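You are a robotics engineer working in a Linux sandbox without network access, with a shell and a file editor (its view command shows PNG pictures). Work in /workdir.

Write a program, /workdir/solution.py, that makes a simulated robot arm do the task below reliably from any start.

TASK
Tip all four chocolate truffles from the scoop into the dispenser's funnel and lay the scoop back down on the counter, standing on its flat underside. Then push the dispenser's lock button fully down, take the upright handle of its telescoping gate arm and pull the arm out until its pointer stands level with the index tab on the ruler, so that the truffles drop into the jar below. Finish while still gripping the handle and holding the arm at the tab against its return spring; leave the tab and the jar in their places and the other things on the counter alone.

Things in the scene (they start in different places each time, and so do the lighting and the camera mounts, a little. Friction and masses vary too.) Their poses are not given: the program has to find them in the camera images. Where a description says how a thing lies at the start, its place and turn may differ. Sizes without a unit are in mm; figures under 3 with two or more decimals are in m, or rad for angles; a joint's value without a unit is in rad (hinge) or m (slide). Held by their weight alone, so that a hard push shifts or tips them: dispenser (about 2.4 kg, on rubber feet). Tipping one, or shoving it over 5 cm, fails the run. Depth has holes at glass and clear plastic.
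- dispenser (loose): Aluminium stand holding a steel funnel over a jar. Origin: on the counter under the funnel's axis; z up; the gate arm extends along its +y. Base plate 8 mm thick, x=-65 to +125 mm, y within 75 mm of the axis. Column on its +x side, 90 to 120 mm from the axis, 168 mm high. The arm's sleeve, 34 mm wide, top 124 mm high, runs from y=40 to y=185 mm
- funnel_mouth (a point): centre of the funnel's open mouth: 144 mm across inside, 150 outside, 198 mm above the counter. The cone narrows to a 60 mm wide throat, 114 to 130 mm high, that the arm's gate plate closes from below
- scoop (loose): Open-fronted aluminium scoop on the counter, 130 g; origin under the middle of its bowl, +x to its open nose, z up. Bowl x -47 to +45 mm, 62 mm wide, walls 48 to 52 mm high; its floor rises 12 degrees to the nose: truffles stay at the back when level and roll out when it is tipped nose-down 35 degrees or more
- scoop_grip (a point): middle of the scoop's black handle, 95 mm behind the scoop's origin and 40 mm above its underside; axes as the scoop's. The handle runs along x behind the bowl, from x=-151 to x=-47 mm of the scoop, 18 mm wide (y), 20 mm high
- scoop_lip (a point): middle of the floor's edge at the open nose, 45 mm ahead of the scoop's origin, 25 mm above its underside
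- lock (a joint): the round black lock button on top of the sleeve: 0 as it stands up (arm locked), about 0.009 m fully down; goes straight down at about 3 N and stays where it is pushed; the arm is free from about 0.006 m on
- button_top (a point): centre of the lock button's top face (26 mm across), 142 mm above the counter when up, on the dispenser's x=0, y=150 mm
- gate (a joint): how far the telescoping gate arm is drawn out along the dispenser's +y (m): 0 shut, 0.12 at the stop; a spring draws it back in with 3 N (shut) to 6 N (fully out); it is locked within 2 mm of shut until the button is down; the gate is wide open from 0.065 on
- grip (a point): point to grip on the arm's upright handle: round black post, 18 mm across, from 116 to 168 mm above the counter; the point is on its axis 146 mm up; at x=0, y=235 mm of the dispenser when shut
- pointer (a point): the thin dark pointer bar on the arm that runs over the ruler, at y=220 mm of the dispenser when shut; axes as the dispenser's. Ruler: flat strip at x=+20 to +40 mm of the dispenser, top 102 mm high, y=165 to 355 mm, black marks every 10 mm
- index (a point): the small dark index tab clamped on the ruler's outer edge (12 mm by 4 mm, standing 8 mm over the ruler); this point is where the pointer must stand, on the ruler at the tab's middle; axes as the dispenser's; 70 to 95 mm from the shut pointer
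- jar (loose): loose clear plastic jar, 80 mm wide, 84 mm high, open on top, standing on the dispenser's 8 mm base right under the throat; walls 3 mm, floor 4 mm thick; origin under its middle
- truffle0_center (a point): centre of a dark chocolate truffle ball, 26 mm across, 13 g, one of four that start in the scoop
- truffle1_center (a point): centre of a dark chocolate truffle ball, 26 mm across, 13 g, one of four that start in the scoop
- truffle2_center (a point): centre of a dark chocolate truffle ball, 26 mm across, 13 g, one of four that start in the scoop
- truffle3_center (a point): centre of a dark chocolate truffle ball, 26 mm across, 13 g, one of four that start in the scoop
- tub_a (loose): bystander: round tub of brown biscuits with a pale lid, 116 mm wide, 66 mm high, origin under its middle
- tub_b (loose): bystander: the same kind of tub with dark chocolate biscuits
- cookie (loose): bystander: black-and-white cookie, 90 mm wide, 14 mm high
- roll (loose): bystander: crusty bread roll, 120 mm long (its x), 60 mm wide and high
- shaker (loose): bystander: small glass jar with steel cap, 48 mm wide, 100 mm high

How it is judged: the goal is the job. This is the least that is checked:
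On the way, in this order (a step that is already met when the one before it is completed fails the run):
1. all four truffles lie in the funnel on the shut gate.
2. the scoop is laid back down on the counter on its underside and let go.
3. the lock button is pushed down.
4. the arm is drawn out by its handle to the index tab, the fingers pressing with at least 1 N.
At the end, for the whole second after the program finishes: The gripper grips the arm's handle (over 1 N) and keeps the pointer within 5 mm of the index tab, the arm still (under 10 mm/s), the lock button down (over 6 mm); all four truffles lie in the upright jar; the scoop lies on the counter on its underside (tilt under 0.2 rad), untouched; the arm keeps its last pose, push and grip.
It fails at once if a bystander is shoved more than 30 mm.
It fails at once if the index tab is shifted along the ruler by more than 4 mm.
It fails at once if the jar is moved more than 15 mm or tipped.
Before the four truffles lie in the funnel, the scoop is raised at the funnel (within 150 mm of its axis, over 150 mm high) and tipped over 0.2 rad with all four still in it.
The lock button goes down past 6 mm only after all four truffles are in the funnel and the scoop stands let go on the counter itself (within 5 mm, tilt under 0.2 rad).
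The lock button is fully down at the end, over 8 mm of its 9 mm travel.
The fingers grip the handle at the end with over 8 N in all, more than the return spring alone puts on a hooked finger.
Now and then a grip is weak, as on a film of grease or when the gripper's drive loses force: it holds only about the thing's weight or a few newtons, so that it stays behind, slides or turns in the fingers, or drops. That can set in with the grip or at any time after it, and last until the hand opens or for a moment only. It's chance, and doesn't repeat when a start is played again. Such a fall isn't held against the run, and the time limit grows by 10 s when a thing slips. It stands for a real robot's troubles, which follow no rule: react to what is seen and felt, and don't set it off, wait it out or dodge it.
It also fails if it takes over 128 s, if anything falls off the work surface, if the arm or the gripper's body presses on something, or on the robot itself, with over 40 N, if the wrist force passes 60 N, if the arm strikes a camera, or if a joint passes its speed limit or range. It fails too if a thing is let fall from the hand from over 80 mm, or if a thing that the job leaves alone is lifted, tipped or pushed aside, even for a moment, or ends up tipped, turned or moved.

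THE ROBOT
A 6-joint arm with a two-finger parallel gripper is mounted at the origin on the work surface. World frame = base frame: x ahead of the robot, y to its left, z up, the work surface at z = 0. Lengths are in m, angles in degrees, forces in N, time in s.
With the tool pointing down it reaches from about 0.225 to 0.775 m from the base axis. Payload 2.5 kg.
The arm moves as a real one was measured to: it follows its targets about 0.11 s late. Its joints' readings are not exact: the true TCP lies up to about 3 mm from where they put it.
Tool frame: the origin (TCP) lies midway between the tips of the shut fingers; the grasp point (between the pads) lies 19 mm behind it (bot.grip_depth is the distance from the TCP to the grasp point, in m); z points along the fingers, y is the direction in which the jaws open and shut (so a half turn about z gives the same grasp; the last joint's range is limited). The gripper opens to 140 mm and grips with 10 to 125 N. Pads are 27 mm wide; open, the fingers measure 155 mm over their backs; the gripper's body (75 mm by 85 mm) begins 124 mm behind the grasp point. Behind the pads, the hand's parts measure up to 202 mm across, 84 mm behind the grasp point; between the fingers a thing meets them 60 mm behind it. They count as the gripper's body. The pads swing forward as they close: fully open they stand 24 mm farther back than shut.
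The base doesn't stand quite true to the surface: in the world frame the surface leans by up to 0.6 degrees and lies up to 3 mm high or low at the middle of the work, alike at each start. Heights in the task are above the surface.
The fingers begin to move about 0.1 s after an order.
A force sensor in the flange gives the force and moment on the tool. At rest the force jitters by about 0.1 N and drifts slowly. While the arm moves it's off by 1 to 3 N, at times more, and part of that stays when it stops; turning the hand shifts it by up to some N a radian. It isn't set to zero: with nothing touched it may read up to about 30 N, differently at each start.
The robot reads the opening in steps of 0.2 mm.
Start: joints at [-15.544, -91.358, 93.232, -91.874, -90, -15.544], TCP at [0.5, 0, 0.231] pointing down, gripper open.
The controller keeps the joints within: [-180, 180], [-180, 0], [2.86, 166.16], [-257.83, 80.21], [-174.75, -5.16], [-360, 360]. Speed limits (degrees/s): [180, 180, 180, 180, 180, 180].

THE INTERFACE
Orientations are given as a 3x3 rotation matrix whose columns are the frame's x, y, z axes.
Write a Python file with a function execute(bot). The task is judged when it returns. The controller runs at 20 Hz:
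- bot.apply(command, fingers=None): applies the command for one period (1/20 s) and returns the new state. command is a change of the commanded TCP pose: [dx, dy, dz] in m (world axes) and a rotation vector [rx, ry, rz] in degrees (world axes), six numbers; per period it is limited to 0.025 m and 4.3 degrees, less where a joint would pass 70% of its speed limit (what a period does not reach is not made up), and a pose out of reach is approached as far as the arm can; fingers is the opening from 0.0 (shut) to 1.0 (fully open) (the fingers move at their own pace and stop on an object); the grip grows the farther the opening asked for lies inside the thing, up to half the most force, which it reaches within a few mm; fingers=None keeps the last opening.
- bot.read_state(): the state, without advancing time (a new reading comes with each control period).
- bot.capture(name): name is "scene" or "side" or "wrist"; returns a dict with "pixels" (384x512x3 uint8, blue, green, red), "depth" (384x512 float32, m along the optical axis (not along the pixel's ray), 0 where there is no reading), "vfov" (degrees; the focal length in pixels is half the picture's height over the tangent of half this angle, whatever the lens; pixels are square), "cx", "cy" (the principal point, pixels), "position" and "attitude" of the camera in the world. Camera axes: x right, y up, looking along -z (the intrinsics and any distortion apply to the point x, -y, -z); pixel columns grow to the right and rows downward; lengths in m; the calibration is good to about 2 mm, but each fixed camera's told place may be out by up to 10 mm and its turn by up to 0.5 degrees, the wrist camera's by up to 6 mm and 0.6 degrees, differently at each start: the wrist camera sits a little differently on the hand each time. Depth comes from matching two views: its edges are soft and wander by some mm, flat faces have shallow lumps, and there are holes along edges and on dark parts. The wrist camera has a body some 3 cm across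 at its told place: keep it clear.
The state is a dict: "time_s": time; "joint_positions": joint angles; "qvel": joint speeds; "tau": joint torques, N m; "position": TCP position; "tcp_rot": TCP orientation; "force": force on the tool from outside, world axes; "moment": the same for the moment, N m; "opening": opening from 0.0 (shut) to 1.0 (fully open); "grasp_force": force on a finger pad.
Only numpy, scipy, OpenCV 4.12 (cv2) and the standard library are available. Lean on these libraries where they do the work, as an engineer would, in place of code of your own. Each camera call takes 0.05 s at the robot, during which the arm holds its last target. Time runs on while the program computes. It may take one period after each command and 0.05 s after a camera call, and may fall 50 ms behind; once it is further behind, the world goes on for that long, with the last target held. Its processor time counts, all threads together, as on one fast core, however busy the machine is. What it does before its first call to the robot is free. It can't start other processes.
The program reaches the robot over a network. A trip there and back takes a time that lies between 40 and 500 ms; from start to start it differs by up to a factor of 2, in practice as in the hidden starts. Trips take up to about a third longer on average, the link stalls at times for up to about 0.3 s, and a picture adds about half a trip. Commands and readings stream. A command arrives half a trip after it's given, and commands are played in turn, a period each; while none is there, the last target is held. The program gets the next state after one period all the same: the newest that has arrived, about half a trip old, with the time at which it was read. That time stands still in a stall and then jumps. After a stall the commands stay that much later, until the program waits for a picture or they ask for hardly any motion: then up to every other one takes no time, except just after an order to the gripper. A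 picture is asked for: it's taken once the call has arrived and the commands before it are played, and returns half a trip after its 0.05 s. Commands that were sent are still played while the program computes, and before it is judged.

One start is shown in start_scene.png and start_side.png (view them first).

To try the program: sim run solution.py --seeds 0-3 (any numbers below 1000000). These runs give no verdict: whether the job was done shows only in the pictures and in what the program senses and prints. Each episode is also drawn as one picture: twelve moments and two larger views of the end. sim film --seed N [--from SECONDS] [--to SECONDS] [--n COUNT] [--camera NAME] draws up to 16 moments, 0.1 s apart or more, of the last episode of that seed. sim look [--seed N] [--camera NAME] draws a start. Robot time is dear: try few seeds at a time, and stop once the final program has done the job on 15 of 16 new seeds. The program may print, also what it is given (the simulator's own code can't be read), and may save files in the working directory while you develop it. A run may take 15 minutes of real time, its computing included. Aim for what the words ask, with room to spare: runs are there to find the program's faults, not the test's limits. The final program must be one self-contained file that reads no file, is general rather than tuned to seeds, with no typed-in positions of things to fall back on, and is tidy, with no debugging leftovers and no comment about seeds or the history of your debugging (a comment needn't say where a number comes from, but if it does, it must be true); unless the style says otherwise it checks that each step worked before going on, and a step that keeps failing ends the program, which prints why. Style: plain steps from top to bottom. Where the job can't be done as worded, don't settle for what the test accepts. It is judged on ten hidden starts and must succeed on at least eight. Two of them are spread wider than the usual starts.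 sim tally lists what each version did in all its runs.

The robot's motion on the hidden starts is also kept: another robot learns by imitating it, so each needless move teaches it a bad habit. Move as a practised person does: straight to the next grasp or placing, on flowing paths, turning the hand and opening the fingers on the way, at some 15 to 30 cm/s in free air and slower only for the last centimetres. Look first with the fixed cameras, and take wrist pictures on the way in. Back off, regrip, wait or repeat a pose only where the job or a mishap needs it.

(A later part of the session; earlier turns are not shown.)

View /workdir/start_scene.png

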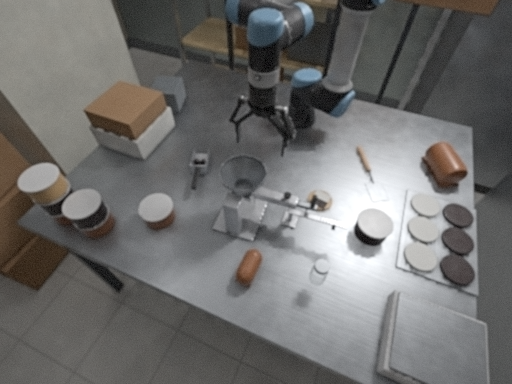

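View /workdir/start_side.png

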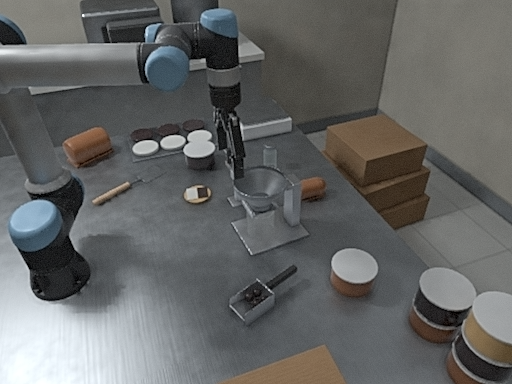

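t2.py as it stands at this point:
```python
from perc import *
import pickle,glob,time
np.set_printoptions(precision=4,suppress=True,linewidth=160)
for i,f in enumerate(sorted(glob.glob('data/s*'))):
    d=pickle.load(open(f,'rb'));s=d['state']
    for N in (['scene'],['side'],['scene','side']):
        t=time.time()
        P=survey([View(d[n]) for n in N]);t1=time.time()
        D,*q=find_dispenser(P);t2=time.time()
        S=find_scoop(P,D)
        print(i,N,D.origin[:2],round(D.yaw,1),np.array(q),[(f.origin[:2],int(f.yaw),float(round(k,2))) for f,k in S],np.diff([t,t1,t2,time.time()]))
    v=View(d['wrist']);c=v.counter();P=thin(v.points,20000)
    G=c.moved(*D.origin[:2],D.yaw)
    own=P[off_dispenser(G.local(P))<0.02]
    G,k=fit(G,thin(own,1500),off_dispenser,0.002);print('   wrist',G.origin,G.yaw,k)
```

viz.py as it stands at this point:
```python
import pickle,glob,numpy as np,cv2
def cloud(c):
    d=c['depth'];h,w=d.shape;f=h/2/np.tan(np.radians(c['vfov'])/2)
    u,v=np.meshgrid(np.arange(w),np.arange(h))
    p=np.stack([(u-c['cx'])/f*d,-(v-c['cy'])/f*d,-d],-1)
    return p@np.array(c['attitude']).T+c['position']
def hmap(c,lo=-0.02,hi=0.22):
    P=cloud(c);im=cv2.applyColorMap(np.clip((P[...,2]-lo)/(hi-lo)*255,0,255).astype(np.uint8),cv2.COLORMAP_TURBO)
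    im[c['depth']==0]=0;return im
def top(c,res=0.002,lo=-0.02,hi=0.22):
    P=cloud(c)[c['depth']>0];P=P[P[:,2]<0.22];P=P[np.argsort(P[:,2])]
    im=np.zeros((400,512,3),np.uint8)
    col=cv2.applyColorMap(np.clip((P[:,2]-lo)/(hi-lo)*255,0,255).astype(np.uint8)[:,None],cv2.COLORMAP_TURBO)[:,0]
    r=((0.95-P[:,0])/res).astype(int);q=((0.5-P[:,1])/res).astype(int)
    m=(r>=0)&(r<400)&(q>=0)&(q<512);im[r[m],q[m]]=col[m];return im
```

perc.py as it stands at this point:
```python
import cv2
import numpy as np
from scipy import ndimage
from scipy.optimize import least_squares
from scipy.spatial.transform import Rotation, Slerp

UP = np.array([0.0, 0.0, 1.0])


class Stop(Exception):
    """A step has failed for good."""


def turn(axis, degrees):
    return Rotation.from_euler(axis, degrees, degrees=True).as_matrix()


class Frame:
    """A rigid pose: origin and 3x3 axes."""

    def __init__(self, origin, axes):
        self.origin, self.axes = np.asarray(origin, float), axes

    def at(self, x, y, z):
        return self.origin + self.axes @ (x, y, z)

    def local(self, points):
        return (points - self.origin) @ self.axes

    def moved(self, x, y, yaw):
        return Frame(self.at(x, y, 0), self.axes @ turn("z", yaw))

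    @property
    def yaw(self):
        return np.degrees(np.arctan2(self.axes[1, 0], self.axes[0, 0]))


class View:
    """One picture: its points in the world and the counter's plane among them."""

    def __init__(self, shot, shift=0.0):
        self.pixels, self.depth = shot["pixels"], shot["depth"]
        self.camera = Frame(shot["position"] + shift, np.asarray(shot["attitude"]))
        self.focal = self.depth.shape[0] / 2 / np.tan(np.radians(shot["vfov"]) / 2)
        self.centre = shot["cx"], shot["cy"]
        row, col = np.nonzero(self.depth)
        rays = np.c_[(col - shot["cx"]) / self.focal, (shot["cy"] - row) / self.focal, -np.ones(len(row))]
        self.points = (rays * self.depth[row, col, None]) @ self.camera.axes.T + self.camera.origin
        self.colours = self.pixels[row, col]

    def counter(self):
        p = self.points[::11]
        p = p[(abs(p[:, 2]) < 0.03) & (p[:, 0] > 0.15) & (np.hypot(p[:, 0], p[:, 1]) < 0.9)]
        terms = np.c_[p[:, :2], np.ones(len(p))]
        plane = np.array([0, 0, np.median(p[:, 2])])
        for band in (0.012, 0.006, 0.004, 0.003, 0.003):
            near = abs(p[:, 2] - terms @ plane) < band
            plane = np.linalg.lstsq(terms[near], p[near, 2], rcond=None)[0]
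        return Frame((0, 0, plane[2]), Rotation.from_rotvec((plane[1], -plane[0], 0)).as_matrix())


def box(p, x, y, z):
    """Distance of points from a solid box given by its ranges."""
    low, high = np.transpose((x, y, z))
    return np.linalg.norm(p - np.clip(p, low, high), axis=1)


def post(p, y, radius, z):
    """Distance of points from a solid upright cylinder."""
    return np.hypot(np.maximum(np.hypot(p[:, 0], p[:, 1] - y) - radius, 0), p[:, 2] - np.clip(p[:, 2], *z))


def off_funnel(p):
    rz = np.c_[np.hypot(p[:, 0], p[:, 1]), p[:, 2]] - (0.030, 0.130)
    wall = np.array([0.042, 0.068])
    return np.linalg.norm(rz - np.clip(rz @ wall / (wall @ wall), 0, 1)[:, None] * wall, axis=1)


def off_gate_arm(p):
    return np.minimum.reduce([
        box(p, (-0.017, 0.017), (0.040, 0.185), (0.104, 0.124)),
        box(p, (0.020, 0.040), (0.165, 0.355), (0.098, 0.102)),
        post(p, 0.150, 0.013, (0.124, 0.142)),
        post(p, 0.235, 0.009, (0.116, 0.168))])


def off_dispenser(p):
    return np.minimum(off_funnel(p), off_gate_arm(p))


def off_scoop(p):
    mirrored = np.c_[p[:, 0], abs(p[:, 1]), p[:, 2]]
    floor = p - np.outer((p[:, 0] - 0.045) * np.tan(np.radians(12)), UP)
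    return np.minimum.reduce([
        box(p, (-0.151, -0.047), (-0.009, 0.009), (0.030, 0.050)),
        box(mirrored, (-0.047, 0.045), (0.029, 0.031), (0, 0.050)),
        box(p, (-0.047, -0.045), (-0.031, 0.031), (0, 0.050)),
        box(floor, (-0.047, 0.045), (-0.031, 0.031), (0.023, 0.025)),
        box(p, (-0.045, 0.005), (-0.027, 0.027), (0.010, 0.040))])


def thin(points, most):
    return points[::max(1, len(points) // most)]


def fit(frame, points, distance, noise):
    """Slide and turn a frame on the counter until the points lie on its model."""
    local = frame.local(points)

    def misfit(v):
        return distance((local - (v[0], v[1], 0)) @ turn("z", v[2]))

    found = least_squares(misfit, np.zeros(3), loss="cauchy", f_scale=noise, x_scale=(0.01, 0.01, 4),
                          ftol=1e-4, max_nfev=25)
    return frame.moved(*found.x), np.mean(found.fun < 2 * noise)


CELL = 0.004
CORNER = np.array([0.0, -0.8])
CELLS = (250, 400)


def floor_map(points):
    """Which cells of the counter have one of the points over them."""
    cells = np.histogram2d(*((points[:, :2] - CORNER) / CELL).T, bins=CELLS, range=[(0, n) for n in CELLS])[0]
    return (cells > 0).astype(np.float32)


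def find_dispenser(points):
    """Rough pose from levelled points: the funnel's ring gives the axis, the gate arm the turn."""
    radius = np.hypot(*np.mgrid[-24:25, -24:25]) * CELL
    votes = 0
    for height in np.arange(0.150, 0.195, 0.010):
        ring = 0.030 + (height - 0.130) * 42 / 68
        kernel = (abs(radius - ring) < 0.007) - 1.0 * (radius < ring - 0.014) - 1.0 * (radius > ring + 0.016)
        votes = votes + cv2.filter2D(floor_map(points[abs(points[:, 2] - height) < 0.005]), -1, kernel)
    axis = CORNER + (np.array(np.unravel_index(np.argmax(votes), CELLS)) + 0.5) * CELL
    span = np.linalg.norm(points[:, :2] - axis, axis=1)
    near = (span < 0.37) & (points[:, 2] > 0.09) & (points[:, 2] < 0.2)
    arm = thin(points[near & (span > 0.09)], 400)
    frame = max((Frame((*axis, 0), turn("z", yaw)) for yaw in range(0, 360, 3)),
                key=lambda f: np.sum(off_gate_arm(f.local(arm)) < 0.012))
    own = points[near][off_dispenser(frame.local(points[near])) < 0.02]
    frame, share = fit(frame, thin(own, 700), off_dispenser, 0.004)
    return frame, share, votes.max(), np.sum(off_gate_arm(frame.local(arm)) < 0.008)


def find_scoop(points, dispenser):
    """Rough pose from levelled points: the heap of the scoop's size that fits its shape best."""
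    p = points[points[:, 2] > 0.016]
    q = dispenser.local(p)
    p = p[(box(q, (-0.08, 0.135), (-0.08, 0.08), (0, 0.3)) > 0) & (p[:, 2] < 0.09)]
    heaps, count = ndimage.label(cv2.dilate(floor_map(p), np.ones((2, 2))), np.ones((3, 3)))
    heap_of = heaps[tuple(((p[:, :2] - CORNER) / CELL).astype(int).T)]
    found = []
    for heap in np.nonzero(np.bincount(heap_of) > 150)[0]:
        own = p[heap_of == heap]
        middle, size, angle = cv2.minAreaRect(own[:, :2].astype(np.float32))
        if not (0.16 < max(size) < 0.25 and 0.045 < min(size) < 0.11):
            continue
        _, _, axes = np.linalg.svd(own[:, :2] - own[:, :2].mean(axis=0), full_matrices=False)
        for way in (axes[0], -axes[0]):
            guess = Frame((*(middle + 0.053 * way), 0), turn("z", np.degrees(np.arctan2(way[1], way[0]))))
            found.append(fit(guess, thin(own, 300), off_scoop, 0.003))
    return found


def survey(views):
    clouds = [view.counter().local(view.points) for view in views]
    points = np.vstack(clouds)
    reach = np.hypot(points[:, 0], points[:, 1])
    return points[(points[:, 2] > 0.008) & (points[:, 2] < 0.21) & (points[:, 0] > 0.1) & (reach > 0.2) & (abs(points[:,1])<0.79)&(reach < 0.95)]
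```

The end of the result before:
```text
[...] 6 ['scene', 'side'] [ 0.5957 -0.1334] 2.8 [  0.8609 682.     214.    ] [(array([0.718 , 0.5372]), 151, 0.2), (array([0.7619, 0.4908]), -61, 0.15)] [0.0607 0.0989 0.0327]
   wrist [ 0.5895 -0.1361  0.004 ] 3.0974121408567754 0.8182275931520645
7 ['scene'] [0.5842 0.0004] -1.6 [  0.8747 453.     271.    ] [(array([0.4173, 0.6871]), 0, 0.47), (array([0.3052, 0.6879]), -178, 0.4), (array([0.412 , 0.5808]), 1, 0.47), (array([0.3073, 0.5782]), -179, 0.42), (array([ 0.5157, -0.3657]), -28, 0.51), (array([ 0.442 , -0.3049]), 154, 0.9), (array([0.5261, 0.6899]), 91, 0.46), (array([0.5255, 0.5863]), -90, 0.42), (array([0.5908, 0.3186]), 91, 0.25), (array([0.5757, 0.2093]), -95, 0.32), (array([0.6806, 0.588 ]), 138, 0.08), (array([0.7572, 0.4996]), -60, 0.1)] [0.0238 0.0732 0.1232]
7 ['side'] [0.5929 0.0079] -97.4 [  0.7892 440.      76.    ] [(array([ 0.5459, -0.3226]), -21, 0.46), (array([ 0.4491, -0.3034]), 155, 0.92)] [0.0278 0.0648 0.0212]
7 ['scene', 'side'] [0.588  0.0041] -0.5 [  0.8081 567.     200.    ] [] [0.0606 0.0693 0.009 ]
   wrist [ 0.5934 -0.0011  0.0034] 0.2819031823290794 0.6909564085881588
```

```bash
cd /workdir; python3 - <<'E'
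s=open('perc.py').read()
a=s.index('def find_scoop');b=s.index('def survey')
s=s[:a]+'''def find_scoop(points, dispenser):
    """Rough pose from levelled points: the best match of its outline, with free counter around it."""
    p = points[points[:, 2] > 0.018]
    p = p[box(dispenser.local(p), (-0.08, 0.135), (-0.075, 0.075), (0, 0.3)) > 0]
    p = p[(p[:, 2] < 0.075)]
    taken = cv2.morphologyEx(floor_map(p), cv2.MORPH_CLOSE, np.ones((2, 2)))
    grid = np.c_[np.mgrid[-28:29, -28:29].reshape(2, -1).T * CELL, np.zeros(57 * 57)]
    best = []
    for yaw in range(0, 360, 10):
        q = grid @ turn("z", yaw) - (0.053, 0, 0)
        handle = box(q, (-0.151, -0.047), (-0.009, 0.009), (0, 0))
        bowl = box(q, (-0.047, 0.045), (-0.031, 0.031), (0, 0))
        gap = np.minimum(handle, bowl)
        parts = ((handle == 0, 0.5), (bowl == 0, 0.5), ((gap > 0.012) & (gap < 0.030), -1.5))
        kernel = sum(weight * part / part.sum() for part, weight in parts)
        score = cv2.filter2D(taken, -1, kernel.reshape(57, 57))
        best.append((score.max(), yaw, np.argmax(score)))
    score, yaw, cell = max(best)
    middle = CORNER + (np.array(np.unravel_index(cell, CELLS)) + 0.5) * CELL
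    frame = Frame((*middle, 0), turn("z", yaw)).moved(0.053, 0, 0)
    frame,share=fit(frame, thin(p[off_scoop(frame.local(p)) < 0.02], 400), off_scoop, 0.004)
    return [(frame,score),(frame,max(b[0] for b in best if np.linalg.norm(np.array(np.unravel_index(b[2], CELLS))-np.unravel_index(cell, CELLS))>25))]


'''+s[b:]
s=s.replace('''        post(p, 0.150''','''        box(p, (0.090, 0.120), (-0.025, 0.025), (0.008, 0.168)),
        post(p, 0.150''')
open('perc.py','w').write(s)
E
python3 t2.py
```

```text
0 ['scene'] [ 0.5392 -0.0334] -3.9 [  0.886 436.    497.   ] [(array([ 0.5104, -0.1968]), 179, 0.8100000023841858), (array([ 0.5104, -0.1968]), 179, 0.5799999833106995)] [0.0418 0.0673 0.2798]
0 ['side'] [ 0.5569 -0.0309] -3.9 [  0.8476 482.     292.    ] [(array([ 0.5242, -0.1982]), -178, 0.8700000047683716), (array([ 0.5242, -0.1982]), -178, 0.5899999737739563)] [0.0356 0.088  0.2819]
0 ['scene', 'side'] [ 0.5476 -0.0328] -2.2 [  0.7113 386.     421.    ] [(array([ 0.52  , -0.1978]), -178, 0.8799999952316284), (array([ 0.52  , -0.1978]), -178, 0.6000000238418579)] [0.0881 0.068  0.2949]
   wrist [ 0.5413 -0.0442  0.0018] -3.092938405178581 0.691609977324263
1 ['scene'] [ 0.4655 -0.1516] 7.4 [  0.8877 309.     423.    ] [(array([ 0.4671, -0.305 ]), -178, 0.7699999809265137), (array([ 0.4671, -0.305 ]), -178, 0.6700000166893005)] [0.0343 0.0879 0.2951]
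1 ['side'] [ 0.4695 -0.1478] 6.6 [  0.842 511.    611.   ] [(array([ 0.4677, -0.3028]), -179, 0.8999999761581421), (array([ 0.4677, -0.3028]), -179, 0.5600000023841858)] [0.0374 0.0883 0.3024]
1 ['scene', 'side'] [ 0.4677 -0.1488] 7.3 [  0.8517 600.     355.    ] [(array([ 0.467 , -0.3035]), -179, 0.8199999928474426), (array([ 0.467 , -0.3035]), -179, 0.6600000262260437)] [0.0683 0.0954 0.2977]
   wrist [ 0.4647 -0.1495  0.0031] 8.33220550988045 0.7529544175576814
2 ['scene'] [0.4483 0.0087] 15.6 [  0.876 343.    461.   ] [(array([ 0.5327, -0.2587]), 168, 0.8399999737739563), (array([ 0.5327, -0.2587]), 168, 0.6499999761581421)] [0.032  0.1033 0.3153]
2 ['side'] [0.4509 0.0081] 15.4 [  0.8235 537.     472.    ] [(array([ 0.5351, -0.262 ]), 170, 0.8999999761581421), (array([ 0.5351, -0.262 ]), 170, 0.6200000047683716)] [0.0301 0.0892 0.2861]
2 ['scene', 'side'] [0.4492 0.0082] 15.4 [  0.8499 701.     360.    ] [(array([ 0.5353, -0.2614]), 169, 0.8700000047683716), (array([ 0.5353, -0.2614]), 169, 0.6399999856948853)] [0.0702 0.0941 0.2891]
   wrist [0.4417 0.0143 0.0027] 14.895272943590516 0.6614338042909471
3 ['scene'] [ 0.5537 -0.0002] -5.8 [  0.8836 435.     358.    ] [(array([ 0.403 , -0.2729]), 171, 0.7699999809265137), (array([ 0.403 , -0.2729]), 171, 0.7200000286102295)] [0.029  0.0882 0.2962]
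3 ['side'] [0.5618 0.0018] -8.8 [  0.8164 390.     275.    ] [(array([ 0.4109, -0.2739]), 172, 0.8700000047683716), (array([ 0.4109, -0.2739]), 172, 0.4699999988079071)] [0.042  0.0795 0.2885]
3 ['scene', 'side'] [ 0.5562 -0.0001] -5.6 [  0.8344 557.     334.    ] [(array([ 0.4084, -0.2743]), 172, 0.8299999833106995), (array([ 0.4084, -0.2743]), 172, 0.699999988079071)] [0.0731 0.0877 0.2844]
   wrist [0.5588 0.0001 0.0045] -4.615477221561059 0.6691312384473198
4 ['scene'] [0.4946 0.0055] 0.7 [  0.8912 393.     495.    ] [(array([ 0.4943, -0.1631]), -175, 0.8799999952316284), (array([ 0.4943, -0.1631]), -175, 0.6399999856948853)] [0.0279 0.091  0.2885]
4 ['side'] [0.4871 0.0132] -0.7 [  0.8463 433.     465.    ] [(array([ 0.486 , -0.1589]), -176, 0.7400000095367432), (array([ 0.486 , -0.1589]), -176, 0.5199999809265137)] [0.0351 0.0862 0.2875]
4 ['scene', 'side'] [0.4923 0.0089] -0.0 [  0.8325 611.     360.    ] [(array([ 0.4875, -0.1599]), -176, 0.7400000095367432), (array([ 0.4875, -0.1599]), -176, 0.6299999952316284)] [0.062  0.0807 0.2535]
   wrist [ 0.4945  0.0098 -0.0001] 0.289314291682377 0.7021081576535289
5 ['scene'] [0.4901 0.0136] -4.1 [  0.8839 409.     330.    ] [(array([ 0.4888, -0.1702]), 177, 0.8600000143051147), (array([ 0.4888, -0.1702]), 177, 0.6399999856948853)] [0.0317 0.0717 0.2454]
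5 ['side'] [0.4888 0.0111] -5.2 [  0.8144 320.     406.    ] [(array([ 0.4864, -0.1741]), 178, 0.8100000023841858), (array([ 0.4864, -0.1741]), 178, 0.5400000214576721)] [0.0394 0.076  0.2493]
5 ['scene', 'side'] [0.4894 0.0126] -4.7 [  0.8392 577.     363.    ] [(array([ 0.4864, -0.1733]), 178, 0.9300000071525574), (array([ 0.4864, -0.1733]), 178, 0.6100000143051147)] [0.0619 0.0754 0.2542]
   wrist [ 0.4934  0.0141 -0.0006] -3.6609139014661842 0.6797778806108283
6 ['scene'] [ 0.5952 -0.1378] 2.9 [  0.8751 461.     504.    ] [(array([ 0.4403, -0.3226]), 166, 0.699999988079071), (array([ 0.4403, -0.3226]), 166, 0.6499999761581421)] [0.026  0.0785 0.2562]
6 ['side'] [ 0.5958 -0.1309] 1.9 [  0.8651 535.     488.    ] [(array([ 0.4419, -0.312 ]), 162, 0.8899999856948853), (array([ 0.4419, -0.312 ]), 162, 0.5099999904632568)] [0.0282 0.0828 0.2592]
6 ['scene', 'side'] [ 0.5953 -0.1337] 2.7 [  0.8479 682.     382.    ] [(array([ 0.4435, -0.313 ]), 162, 0.800000011920929), (array([ 0.4435, -0.313 ]), 162, 0.6399999856948853)] [0.0667 0.0766 0.3042]
   wrist [ 0.5893 -0.1361  0.004 ] 3.3083436757727473 0.8153846153846154
7 ['scene'] [0.5849 0.0008] -1.0 [  0.8914 453.     405.    ] [(array([ 0.443 , -0.3055]), 154, 0.7900000214576721), (array([ 0.443 , -0.3055]), 154, 0.6499999761581421)] [0.0305 0.0984 0.2952]
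7 ['side'] [0.5925 0.0082] -19.3 [  0.8172 440.     269.    ] [(array([ 0.4478, -0.3029]), 155, 0.8799999952316284), (array([ 0.4478, -0.3029]), 155, 0.5899999737739563)] [0.0286 0.0878 0.2929]
7 ['scene', 'side'] [0.5873 0.0039] -0.8 [  0.8385 567.     363.    ] [(array([ 0.4487, -0.304 ]), 156, 0.800000011920929), (array([ 0.4487, -0.304 ]), 156, 0.6299999952316284)] [0.0596 0.0858 0.2948]
   wrist [ 0.5933 -0.001   0.0034] 0.27621378514290945 0.7002600780234071
```

```bash
cd /workdir; python3 - <<'E'
s=open('perc.py').read()
a=s.index('    score, yaw, cell = max(best)');b=s.index('def survey')
s=s[:a]+'''    found = []
    while best and len(found) < 3:
        score, yaw, cell = max(best)
        middle = CORNER + (np.array(np.unravel_index(cell, CELLS)) + 0.5) * CELL
        frame = Frame((*middle, 0), turn("z", yaw)).moved(0.053, 0, 0)
        frame, share = fit(frame, thin(p[off_scoop(frame.local(p)) < 0.02], 300), off_scoop, 0.004)
        found.append((score + share, frame))
        best = [b for b in best if np.linalg.norm(np.array(np.unravel_index(b[2], CELLS))-np.unravel_index(cell, CELLS))>15]
    print([round(f[0],2) for f in found])
    return max(found,key=lambda f:f[0])[1]


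'''+s[b:]
s+='''

DT = 0.05
DOWN = np.diag([1.0, -1.0, -1.0])


class Arm:
    def __init__(self, bot):
        self.bot = bot
        self.state = bot.read_state()
        self.pose = Frame(self.state["position"], self.state["tcp_rot"])
        self.camera_shift = np.zeros(3)

    def step(self, pose, opening=None):
        spin = Rotation.from_matrix(pose.axes @ self.pose.axes.T).as_rotvec(degrees=True)
        self.state = self.bot.apply([*(pose.origin - self.pose.origin), *spin],
                                    None if opening is None else opening / 0.140)
        self.pose = pose

    def hold(self, seconds, opening=None):
        for _ in range(round(seconds / DT)):
            self.step(self.pose, opening)

    def glide(self, legs, opening=None, blend=0.45):
        poses, times = [self.pose], [0.0]
        for pose, speed in legs:
            angle = Rotation.from_matrix(pose.axes @ poses[-1].axes.T).magnitude()
            times.append(times[-1] + max(np.linalg.norm(pose.origin - poses[-1].origin) / speed,
                                         angle / min(1.2, 5 * speed), 1e-3))
            poses.append(pose)
        window = np.hanning(round(blend / DT) + 2)[1:-1]
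        t = np.clip(np.arange(2 - len(window), times[-1] / DT + len(window)) * DT, 0, times[-1])
        turns = Rotation.from_matrix([pose.axes @ self.pose.axes.T for pose in poses])
        path = np.c_[np.transpose([np.interp(t, times, c) for c in np.transpose([p.origin for p in poses])]),
                     Slerp(times, turns)(t).as_rotvec()]
        path = np.transpose([np.convolve(c, window / window.sum(), "valid") for c in path.T])
        for row in path:
            self.step(Frame(row[:3], Rotation.from_rotvec(row[3:]).as_matrix() @ poses[0].axes), opening)

    def look(self):
        shot = self.bot.capture("wrist")
        self.state = self.bot.read_state()
        return View(shot, shot["attitude"] @ self.camera_shift)

    def calibrate_camera(self, view):
        p = self.pose.local(view.points)
        p = p[(abs(p[:, 0]) < 0.03) & (p[:, 2] > -0.070) & (p[:, 2] < -0.012) & (abs(abs(p[:, 1]) - 0.07) < 0.015)]
        errors = []
        for side in (1, -1):
            pad = p[p[:, 1] * side > 0]
            middle = pad[pad[:, 2] < -0.035]
            face = np.percentile(middle[:, 1] * side, 40)
            front = np.percentile(middle[:, 0], 96)
            tip = np.percentile(pad[abs(pad[:, 1] * side - face) < 0.0006, 2], 99.5)
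            errors.append((front - 0.0135, side * (face - 0.070), tip + 0.026))
        print('cal',np.round(errors,4))
        self.camera_shift = -view.camera.axes.T @ self.pose.axes @ np.mean(errors, axis=0)


def refine(view, guess, distance, noise=0.002):
    counter = view.counter()
    frame = counter.moved(*counter.local(guess.origin)[:2], guess.yaw)
    points = thin(view.points, 40000)
    points = points[counter.local(points)[:, 2] > 0.016]
    for band in (0.025, 0.008):
        own = points[distance(frame.local(points)) < band]
        frame, share = fit(frame, thin(own, 1000), distance, max(noise, band / 6))
    print('refine',frame.origin.round(4),round(frame.yaw,2),share,len(own))
    return frame


def tool_at(frame, x, y, z, flip=False):
    return Frame(frame.at(x, y, z), frame.axes @ turn("z", 180 * flip) @ DOWN)


def raised(pose, dz):
    return Frame(pose.origin + dz * UP, pose.axes)


GRIP = np.array([-0.085, 0, 0.021])
LIP = np.array([0.045, 0, 0.025])


def execute(bot):
    arm = Arm(bot)
    points = survey([View(bot.capture(name)) for name in ("scene", "side")])
    dispenser = find_dispenser(points)[0]
    scoop = find_scoop(points, dispenser)
    shot = bot.capture("wrist")
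    arm.calibrate_camera(View(shot))
    dispenser = refine(View(shot, shot["attitude"] @ arm.camera_shift), dispenser, off_dispenser)

    hover = tool_at(scoop, GRIP[0] + 0.05, 0, 0.14, True)
    arm.glide([(Frame((*hover.origin[:2], 0.225), hover.axes), 0.28), (hover, 0.25)], opening=0.06)
    scoop = refine(arm.look(), scoop, off_scoop)
    grip = tool_at(scoop, *GRIP, True)
    arm.glide([(raised(grip, 0.045), 0.22), (grip, 0.10)])
    arm.look()
    arm.hold(1.2, 0.0)
    arm.look()
    arm.glide([(raised(grip, 0.04), 0.10)])
    arm.look()

    to_funnel = dispenser.origin - grip.origin
    bearing = np.degrees(np.arctan2(to_funnel[1], to_funnel[0]))
    heading = scoop.yaw + 0.5 * ((bearing - scoop.yaw + 180) % 360 - 180)

    def pouring(tilt, back, height):
        flat = Frame(dispenser.at(0, 0, height), turn("z", heading))
        lip = Frame(flat.at(-back, 0, 0), flat.axes @ turn("y", tilt))
        return tool_at(lip, *(GRIP - LIP), True)

    high = raised(grip, 0.225)
    arm.glide([(high, 0.22), (pouring(0, 0.035, 0.248), 0.22), (pouring(25, 0.027, 0.222), 0.14),
               (pouring(50, 0.022, 0.206), 0.12)])
    arm.hold(0.6)
    arm.look(); bot.capture('side'); bot.capture('scene')
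    arm.glide([(pouring(25, 0.035, 0.228), 0.24), (pouring(0, 0.05, 0.25), 0.24), (high, 0.25), (raised(grip, 0.02), 0.25), (raised(grip, 0.0005), 0.06)])
    arm.hold(0.8, 0.05)
    hover = tool_at(dispenser, -0.02, 0.15, 0.225)
    arm.glide([(raised(grip, 0.05), 0.2), (raised(grip, 0.21), 0.28)])
    arm.look()
    arm.glide([(hover, 0.28)], opening=0.0)
    dispenser = refine(arm.look(), dispenser, off_dispenser)
    arm.glide([(tool_at(dispenser, 0, 0.15, 0.165), 0.2), (tool_at(dispenser, 0, 0.15, 0.148), 0.08)])
    arm.hold(0.6)
    tare = arm.state["force"]
    z = 0.148
    while z > 0.124 and (arm.state["force"] - tare)[2] < 8:
        z -= 0.0002
        arm.step(tool_at(dispenser, 0, 0.15, z))
    arm.hold(0.5)
    print('pressed at', z, arm.state["force"] - tare)
    arm.glide([(tool_at(dispenser, 0, 0.15, 0.19), 0.2), (tool_at(dispenser, 0, 0.238, 0.19), 0.2)], opening=0.045)
    arm.look()
    arm.glide([(tool_at(dispenser, 0, 0.238, 0.13), 0.12)])
    arm.hold(1.0, 0.0)
    arm.look()
    arm.glide([(tool_at(dispenser, 0, 0.235 + 0.08, 0.13), 0.08)])
    arm.hold(0.6)
    arm.look(); bot.capture('side'); bot.capture('scene')
'''
open('v1.py','w').write(s)
E
cat > rec.txt <<'E'


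_execute = execute
class _Rec:
    def __init__(s, bot):
        s.b = bot; s.log = []; s.shots = []; s.grip_depth = bot.grip_depth
    def read_state(s): return s.b.read_state()
    def apply(s, c, fingers=None):
        st = s.b.apply(c, fingers); s.log.append((list(c), fingers, st)); return st
    def capture(s, n):
        c = s.b.capture(n); s.shots.append((n, c, s.b.read_state(), len(s.log))); return c
def execute(bot):
    import pickle, time, os
    r = _Rec(bot)
    try:
        _execute(r)
    finally:
        name = 'rec/%d_%d.pkl' % (time.time() % 1e6, r.shots[0][1]['position'][0] * 1e6)
        print('REC', name)
        pickle.dump((r.log, r.shots), open(name, 'wb'))
E
mkdir -p rec; cat v1.py rec.txt > dev.py; sim run dev.py --seeds 0-1
```

```text
seed 0: ran (34.99 s, 0.23 s of it while the program computed)
  peaks (forces smoothed over 0.04 s; joint_speed as a share of its limit): {'wrist_N': 12.57, 'joint_speed': 0.44}
  printed:
    [np.float64(1.77), np.float64(0.9), np.float64(1.15)]
    cal [[-0.0037  0.0019 -0.0034]
     [-0.0042  0.002  -0.0046]]
    refine [5.63e-01 2.30e-03 5.00e-04] -4.37 0.6977428851815506 10190
    refine [ 0.4125 -0.2728 -0.0021] 171.98 0.9823182711198428 2036
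    refine [ 5.632e-01  2.900e-03 -5.000e-04] -5.01 0.8676470588235294 9174
    pressed at 0.13219999999999954 [-3.58599943 -0.13550324 12.01796931]
    REC rec/213872_1090139.pkl
seed 1: ran (37.31 s, 0.26 s of it while the program computed)
  peaks (forces smoothed over 0.04 s; joint_speed as a share of its limit): {'wrist_N': 16.75, 'joint_speed': 0.49}
  printed:
    [np.float64(1.82), np.float64(0.91), np.float64(1.15)]
    cal [[-0.0029 -0.0036 -0.0027]
     [-0.0036 -0.0041 -0.0036]]
    refine [ 0.4447  0.0111 -0.0005] 15.95 0.7772511848341233 7385
    refine [ 0.5331 -0.258  -0.0021] 170.1 0.989433237271854 2082
    refine [ 0.4474  0.0119 -0.0007] 16.22 0.861266294227188 9665
    pressed at 0.13259999999999955 [-5.11062952  1.73699958 15.83714434]
    REC rec/213876_1094788.pkl
seed 0 drawn, picture: /workdir/pics/film_10_0.png
seed 1 drawn, picture: /workdir/pics/film_10_1.png
2 run
```

View /workdir/pics/film_10_0.png

```bash
cd /workdir; cat > show.py <<'E'
from viz import *
import sys
log,shots=pickle.load(open(sys.argv[1],'rb'))
sel=[int(a) for a in sys.argv[2:]] or range(3,len(shots))
ims=[]
for i in sel:
    n,c,s,k=shots[i];im=c['pixels'].copy();cv2.putText(im,f"{i} {n} t={s['time_s']:.1f}",(5,15),0,0.5,(0,255,255));ims.append(im)
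while len(ims)%3: ims.append(ims[0]*0)
cv2.imwrite('m.png',np.vstack([np.hstack(ims[i:i+3]) for i in range(0,len(ims),3)]))
E
python3 show.py rec/213872_1090139.pkl
```

View /workdir/m.png

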